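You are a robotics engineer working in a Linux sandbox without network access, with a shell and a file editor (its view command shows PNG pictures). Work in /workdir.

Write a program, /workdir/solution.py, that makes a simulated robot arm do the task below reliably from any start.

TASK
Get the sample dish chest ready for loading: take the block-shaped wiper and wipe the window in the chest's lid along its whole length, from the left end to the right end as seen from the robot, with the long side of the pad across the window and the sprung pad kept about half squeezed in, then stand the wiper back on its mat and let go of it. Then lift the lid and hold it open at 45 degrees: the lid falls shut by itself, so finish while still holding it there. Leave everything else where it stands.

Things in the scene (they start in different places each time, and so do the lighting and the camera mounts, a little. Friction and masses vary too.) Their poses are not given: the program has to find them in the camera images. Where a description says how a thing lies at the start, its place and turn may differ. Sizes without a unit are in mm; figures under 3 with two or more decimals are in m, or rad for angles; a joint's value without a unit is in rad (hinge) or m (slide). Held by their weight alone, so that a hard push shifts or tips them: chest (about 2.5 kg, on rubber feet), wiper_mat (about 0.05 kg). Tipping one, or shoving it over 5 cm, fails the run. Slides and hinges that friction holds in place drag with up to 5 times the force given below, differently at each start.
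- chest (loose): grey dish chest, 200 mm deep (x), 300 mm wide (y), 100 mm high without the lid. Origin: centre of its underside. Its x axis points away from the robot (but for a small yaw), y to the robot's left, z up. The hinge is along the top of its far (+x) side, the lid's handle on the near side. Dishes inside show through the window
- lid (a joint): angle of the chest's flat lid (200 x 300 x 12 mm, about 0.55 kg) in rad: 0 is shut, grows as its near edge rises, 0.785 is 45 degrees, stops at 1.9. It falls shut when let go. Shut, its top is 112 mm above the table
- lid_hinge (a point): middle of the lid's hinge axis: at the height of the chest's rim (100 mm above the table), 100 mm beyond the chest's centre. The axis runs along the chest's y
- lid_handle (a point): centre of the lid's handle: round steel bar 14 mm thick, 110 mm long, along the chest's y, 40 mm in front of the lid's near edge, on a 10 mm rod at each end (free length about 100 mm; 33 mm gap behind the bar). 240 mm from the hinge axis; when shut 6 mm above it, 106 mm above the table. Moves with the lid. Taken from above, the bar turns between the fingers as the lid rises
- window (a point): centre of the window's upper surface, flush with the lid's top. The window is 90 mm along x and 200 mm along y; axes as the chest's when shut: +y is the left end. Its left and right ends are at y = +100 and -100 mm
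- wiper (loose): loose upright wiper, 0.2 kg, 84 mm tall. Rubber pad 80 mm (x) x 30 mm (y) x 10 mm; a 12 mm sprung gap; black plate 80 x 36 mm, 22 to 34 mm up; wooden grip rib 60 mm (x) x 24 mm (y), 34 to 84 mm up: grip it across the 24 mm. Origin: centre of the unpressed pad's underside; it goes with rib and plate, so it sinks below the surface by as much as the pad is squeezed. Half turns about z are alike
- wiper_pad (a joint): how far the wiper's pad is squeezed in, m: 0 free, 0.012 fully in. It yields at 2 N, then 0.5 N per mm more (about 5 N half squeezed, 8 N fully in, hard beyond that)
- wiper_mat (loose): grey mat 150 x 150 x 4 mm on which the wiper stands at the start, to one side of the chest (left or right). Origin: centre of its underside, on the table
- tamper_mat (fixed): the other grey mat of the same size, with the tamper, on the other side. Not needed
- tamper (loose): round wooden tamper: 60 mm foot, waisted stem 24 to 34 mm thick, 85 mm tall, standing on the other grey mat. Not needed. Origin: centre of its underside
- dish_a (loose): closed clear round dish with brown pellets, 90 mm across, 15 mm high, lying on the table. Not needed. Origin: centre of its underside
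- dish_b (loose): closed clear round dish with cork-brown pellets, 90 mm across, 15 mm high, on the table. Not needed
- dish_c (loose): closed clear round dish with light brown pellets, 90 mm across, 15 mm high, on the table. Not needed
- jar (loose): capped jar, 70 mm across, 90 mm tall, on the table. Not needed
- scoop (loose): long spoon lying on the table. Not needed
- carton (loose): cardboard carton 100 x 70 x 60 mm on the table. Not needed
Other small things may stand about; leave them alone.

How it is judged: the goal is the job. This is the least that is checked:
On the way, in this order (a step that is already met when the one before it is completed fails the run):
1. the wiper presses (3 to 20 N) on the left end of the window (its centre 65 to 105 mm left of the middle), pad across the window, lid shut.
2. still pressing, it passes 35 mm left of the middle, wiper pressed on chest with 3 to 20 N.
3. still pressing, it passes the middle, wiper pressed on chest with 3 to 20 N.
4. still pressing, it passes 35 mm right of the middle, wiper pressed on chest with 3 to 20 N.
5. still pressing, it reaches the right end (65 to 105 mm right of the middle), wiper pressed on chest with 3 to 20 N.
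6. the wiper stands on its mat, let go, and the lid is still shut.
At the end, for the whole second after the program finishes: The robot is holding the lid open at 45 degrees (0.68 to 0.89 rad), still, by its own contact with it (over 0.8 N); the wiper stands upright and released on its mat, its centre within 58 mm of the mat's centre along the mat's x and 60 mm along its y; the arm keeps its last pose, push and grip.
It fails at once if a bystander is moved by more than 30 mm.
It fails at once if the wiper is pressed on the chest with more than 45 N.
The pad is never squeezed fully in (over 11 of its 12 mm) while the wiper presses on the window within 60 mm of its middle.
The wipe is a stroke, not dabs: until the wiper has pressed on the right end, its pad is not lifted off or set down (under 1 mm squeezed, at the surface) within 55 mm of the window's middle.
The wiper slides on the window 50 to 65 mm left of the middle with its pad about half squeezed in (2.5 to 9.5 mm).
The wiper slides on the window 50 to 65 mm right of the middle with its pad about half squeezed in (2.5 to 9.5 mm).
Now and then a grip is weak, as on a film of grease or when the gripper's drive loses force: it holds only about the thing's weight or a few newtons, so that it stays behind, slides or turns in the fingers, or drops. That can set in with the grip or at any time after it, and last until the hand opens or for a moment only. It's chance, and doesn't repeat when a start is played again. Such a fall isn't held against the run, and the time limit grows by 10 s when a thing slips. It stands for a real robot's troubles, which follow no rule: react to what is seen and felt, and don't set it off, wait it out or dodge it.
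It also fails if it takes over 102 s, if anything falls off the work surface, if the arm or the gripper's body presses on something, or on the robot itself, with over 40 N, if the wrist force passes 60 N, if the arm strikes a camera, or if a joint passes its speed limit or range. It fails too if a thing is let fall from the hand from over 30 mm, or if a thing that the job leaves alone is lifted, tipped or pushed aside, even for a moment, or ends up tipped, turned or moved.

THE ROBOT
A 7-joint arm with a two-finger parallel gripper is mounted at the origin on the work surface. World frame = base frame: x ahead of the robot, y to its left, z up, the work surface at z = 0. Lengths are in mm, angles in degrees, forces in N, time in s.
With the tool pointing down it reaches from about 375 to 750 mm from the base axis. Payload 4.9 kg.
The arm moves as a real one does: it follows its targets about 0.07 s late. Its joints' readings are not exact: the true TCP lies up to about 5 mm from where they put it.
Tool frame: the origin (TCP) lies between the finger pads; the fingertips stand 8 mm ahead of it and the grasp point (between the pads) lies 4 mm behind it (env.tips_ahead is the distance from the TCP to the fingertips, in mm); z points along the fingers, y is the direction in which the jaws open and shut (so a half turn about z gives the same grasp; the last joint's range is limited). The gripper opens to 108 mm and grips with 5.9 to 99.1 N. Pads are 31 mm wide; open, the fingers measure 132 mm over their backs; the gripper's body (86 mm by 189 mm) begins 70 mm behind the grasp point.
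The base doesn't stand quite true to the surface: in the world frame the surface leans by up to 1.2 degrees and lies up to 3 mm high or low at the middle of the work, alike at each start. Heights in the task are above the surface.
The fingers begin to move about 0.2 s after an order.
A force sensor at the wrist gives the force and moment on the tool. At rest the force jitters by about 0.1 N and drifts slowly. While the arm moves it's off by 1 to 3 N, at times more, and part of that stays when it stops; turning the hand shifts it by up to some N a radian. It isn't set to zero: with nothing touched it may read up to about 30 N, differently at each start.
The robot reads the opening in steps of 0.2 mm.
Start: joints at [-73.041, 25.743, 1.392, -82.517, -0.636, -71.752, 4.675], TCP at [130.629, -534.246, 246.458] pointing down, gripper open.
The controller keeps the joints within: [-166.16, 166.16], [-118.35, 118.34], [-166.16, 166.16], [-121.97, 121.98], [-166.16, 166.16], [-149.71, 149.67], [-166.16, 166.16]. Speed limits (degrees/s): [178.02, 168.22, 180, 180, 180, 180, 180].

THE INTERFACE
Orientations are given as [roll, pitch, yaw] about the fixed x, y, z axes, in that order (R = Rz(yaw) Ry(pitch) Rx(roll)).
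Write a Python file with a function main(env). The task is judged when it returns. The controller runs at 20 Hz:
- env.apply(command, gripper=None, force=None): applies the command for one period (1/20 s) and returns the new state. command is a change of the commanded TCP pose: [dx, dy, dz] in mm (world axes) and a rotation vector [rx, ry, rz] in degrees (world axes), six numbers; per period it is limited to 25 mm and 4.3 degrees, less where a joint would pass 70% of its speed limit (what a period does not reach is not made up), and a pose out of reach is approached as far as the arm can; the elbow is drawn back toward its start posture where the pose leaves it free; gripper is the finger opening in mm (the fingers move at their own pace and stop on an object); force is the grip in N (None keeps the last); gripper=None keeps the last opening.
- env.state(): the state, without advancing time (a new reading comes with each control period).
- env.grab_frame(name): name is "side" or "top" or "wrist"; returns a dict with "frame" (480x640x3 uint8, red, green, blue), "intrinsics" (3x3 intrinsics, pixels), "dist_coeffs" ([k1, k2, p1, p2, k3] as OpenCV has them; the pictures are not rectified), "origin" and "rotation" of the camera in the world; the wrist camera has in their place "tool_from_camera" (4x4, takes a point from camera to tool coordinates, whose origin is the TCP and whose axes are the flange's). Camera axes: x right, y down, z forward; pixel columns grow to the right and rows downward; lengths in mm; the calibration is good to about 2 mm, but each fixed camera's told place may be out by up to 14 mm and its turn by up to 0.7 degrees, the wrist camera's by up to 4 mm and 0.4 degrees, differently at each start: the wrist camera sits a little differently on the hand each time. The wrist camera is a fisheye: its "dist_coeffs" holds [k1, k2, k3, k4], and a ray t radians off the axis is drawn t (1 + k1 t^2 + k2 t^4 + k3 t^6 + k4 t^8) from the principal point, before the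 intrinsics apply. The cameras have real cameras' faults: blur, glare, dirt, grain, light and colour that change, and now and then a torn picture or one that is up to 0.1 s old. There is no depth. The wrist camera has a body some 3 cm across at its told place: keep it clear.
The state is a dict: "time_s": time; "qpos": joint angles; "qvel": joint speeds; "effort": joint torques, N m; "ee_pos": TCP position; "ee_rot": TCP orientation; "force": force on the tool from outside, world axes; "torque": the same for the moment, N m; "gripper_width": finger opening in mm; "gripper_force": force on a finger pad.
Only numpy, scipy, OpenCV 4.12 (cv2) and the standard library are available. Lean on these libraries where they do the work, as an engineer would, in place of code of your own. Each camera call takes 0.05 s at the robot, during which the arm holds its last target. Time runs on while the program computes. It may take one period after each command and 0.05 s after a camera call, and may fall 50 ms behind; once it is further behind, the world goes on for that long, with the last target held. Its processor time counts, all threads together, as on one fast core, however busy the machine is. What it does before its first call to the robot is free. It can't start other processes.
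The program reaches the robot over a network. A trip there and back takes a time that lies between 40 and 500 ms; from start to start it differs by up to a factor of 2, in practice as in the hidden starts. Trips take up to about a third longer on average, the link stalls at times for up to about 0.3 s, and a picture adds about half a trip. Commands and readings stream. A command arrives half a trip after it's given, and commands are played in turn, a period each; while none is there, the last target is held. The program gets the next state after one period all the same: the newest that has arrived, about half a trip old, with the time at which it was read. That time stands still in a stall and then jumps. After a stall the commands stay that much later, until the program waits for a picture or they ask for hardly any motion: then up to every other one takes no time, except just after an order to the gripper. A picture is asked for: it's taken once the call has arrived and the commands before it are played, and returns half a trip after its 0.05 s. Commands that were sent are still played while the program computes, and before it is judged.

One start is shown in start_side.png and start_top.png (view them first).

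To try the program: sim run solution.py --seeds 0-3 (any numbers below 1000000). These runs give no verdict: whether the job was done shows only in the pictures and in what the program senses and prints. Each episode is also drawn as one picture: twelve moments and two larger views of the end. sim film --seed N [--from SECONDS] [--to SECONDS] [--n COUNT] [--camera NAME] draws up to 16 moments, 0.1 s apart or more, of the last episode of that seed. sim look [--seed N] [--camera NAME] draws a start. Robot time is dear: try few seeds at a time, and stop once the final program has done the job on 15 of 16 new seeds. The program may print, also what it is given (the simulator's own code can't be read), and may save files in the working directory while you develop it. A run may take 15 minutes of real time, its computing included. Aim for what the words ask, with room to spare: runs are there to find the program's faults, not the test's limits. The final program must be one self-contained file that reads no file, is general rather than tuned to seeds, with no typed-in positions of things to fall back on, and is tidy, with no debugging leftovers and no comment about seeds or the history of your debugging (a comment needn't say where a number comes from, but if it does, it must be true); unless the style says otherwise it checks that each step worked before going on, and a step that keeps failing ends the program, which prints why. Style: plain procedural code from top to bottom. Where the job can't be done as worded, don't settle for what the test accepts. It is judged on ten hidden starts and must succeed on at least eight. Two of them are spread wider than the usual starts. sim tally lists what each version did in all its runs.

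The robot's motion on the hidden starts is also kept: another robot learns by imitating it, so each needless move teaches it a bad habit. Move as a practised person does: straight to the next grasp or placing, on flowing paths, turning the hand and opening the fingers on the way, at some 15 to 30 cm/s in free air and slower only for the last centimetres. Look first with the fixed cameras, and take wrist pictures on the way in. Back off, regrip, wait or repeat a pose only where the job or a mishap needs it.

View /workdir/start_side.png

View /workdir/start_top.png

```bash
cd /workdir; ls -la; sim --help; sim run --help; sim look --help; sim film --help; nproc; python3 -c "import cv2,scipy;print(cv2.__version__,scipy.__version__)"
```

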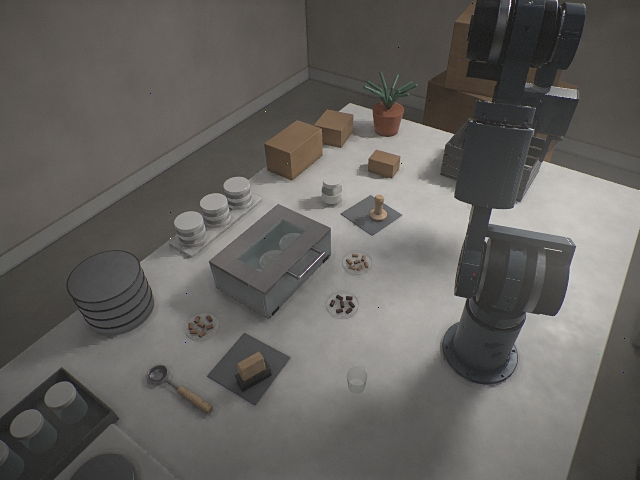

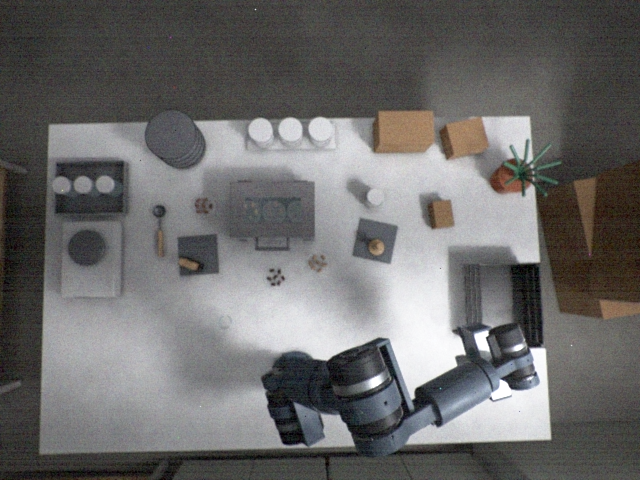

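```text
total 932
drwxr-xr-x  3 agent agent   4096 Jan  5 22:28 .
drwxr-xr-x 23 root  root    4096 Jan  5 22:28 ..
drwxr-xr-x  2 agent agent   4096 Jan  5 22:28 pics
-rw-r--r--  1 agent agent 397031 Jan  1  1970 start_side.png
-rw-r--r--  1 agent agent 541198 Jan  1  1970 start_top.png
usage: sim [-h] {run,look,film,tally} ...

positional arguments:
  {run,look,film,tally}

options:
  -h, --help            show this help message and exit
usage: sim run [-h] [--seeds SEEDS] [--film] program

positional arguments:
  program

options:
  -h, --help     show this help message and exit
  --seeds SEEDS
  --film
usage: sim look [-h] [--seed SEED] [--camera CAMERA]

options:
  -h, --help       show this help message and exit
  --seed SEED
  --camera CAMERA
usage: sim film [-h] [--seed SEED] [--from START] [--to STOP] [--n N]
                [--camera CAMERA]

options:
  -h, --help       show this help message and exit
  --seed SEED
  --from START
  --to STOP
  --n N
  --camera CAMERA
4
4.12.0 1.16.1
```

```bash
cd /workdir; mkdir -p dev data; cat > dev/grab.py <<'E'
import numpy as np, pickle, time, os
def main(env):
    d={}
    s=env.state(); print(s)
    for n in ("top","side","wrist"):
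        f=env.grab_frame(n); d[n]=f
        print(n,{k:(np.round(v,3).tolist() if k!='frame' else v.shape) for k,v in f.items()}, env.state()['time_s'])
    d['state']=env.state()
    print(env.tips_ahead, [a for a in dir(env) if not a.startswith('_')])
    k=len(os.listdir('/workdir/data'))
    pickle.dump(d,open('/workdir/data/s_%d.pkl'%time.time_ns(),'wb'))
E
time sim run dev/grab.py --seeds 0-1; ls data pics; sim look --seed 2; sim tally
```

```text
seed 0: ran (2.04 s)
  peaks (forces smoothed over 0.04 s; joint_speed as a share of its limit): {'wrist_N': 0.04, 'joint_speed': 0.0}
  printed:
    {'time_s': 0.0, 'qpos': array([-73.04086022,  25.77850946,   1.3954442 , -82.5385023 ,
            -0.63331095, -71.75411714,   4.67578953]), 'qvel': array([-0.03202167, -0.01603543, -0.02515494, -0.03434057,  0.01526741,
            0.09404876, -0.00349599]), 'effort': array([-4.77999503e-02, -3.94370171e+01, -2.01222733e+00,  1.48960405e+01,
           -8.54173666e-01,  3.97834168e-02,  1.00054696e-02]), 'ee_pos': array([ 130.60460266, -534.03419158,  245.98455401]), 'ee_rot': array([-1.79999615e+02,  6.36540837e-02, -7.62610673e+01]), 'force': array([ 2.65798872,  4.96218018, -8.30230783]), 'torque': array([ 0.17041107, -0.01206224,  0.04497565]), 'gripper_force': 0.0, 'gripper_width': 107.44800000000001}
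    top {'frame': (480, 640, 3), 'intrinsics': [[393.66, 0.0, 311.07], [0.0, 392.64, 241.75], [0.0, 0.0, 1.0]], 'dist_coeffs': [-0.051, 0.054, -0.0, 0.001, -0.017], 'origin': [381.099, -67.773, 1473.222], 'rotation': [-174.289, 0.31, -90.747]} 0.175
    side {'frame': (480, 640, 3), 'intrinsics': [[462.02, 0.0, 323.153], [0.0, 462.16, 241.627], [0.0, 0.0, 1.0]], 'dist_coeffs': [0.006, -0.044, -0.0, -0.0, 0.03], 'origin': [-53.552, 725.149, 1016.083], 'rotation': [-134.243, -0.813, -143.324]} 0.4167
    wrist {'frame': (480, 640, 3), 'intrinsics': [[419.3, 0.0, 319.5], [0.0, 419.0, 239.5], [0.0, 0.0, 1.0]], 'dist_coeffs': [-0.012, 0.0, 0.0, 0.0], 'tool_from_camera': [[-0.0, -0.971, -0.239, 73.351], [1.0, -0.0, 0.0, 0.68], [-0.0, -0.239, 0.971, -181.211], [0.0, 0.0, 0.0, 1.0]]} 0.6667
    8.0 ['Unreachable', 'apply', 'grab_frame', 'state', 'tips_ahead']
seed 1: ran (2.12 s)
  peaks (forces smoothed over 0.04 s; joint_speed as a share of its limit): {'wrist_N': 0.04, 'joint_speed': 0.0}
  printed:
    {'time_s': 0.0, 'qpos': array([-73.04056383,  25.77878109,   1.39503084, -82.53879733,
            -0.63322722, -71.75333315,   4.67520368]), 'qvel': array([-0.02687148, -0.00295579,  0.0420393 , -0.00387229,  0.01968837,
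            0.06731524,  0.00659417]), 'effort': array([-4.63468061e-02, -3.94262044e+01, -2.00702924e+00,  1.49089119e+01,
           -8.44541785e-01,  4.39362791e-02,  9.83617064e-03]), 'ee_pos': array([ 130.604753  , -534.03573837,  245.98045193]), 'ee_rot': array([-1.79999689e+02,  6.34344050e-02, -7.62605806e+01]), 'force': array([ 0.69848366, -4.83502522, -2.14368008]), 'torque': array([ 0.01569045, -0.01540922,  0.01863174]), 'gripper_force': 0.0, 'gripper_width': 107.44800000000001}
    top {'frame': (480, 640, 3), 'intrinsics': [[393.66, 0.0, 311.07], [0.0, 392.64, 241.75], [0.0, 0.0, 1.0]], 'dist_coeffs': [-0.051, 0.054, -0.0, 0.001, -0.017], 'origin': [353.735, -54.271, 1488.08], 'rotation': [-173.824, 0.865, -91.137]} 0.1917
    side {'frame': (480, 640, 3), 'intrinsics': [[462.02, 0.0, 323.153], [0.0, 462.16, 241.627], [0.0, 0.0, 1.0]], 'dist_coeffs': [0.006, -0.044, -0.0, -0.0, 0.03], 'origin': [-53.725, 738.552, 1031.546], 'rotation': [-134.288, 0.811, -145.335]} 0.45
    wrist {'frame': (480, 640, 3), 'intrinsics': [[419.3, 0.0, 319.5], [0.0, 419.0, 239.5], [0.0, 0.0, 1.0]], 'dist_coeffs': [-0.012, 0.0, 0.0, 0.0], 'tool_from_camera': [[-0.0, -0.971, -0.239, 73.351], [1.0, -0.0, 0.0, 0.68], [-0.0, -0.239, 0.971, -181.206], [0.0, 0.0, 0.0, 1.0]]} 0.75
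    8.0 ['Unreachable', 'apply', 'grab_frame', 'state', 'tips_ahead']
2 run
data:
s_1799188234333887852.pkl
s_1799188234786351786.pkl

pics:
picture: /workdir/pics/look_1.png
version 1, dev/grab.py: 2 runs, on seeds 0-1; peak wrist force 0 N, highest fall 0 mm, largest shift of a thing to be left alone 0 mm
The program as it stands hasn't run.

real	0m3.694s
user	0m0.017s
sys	0m0.009s
```

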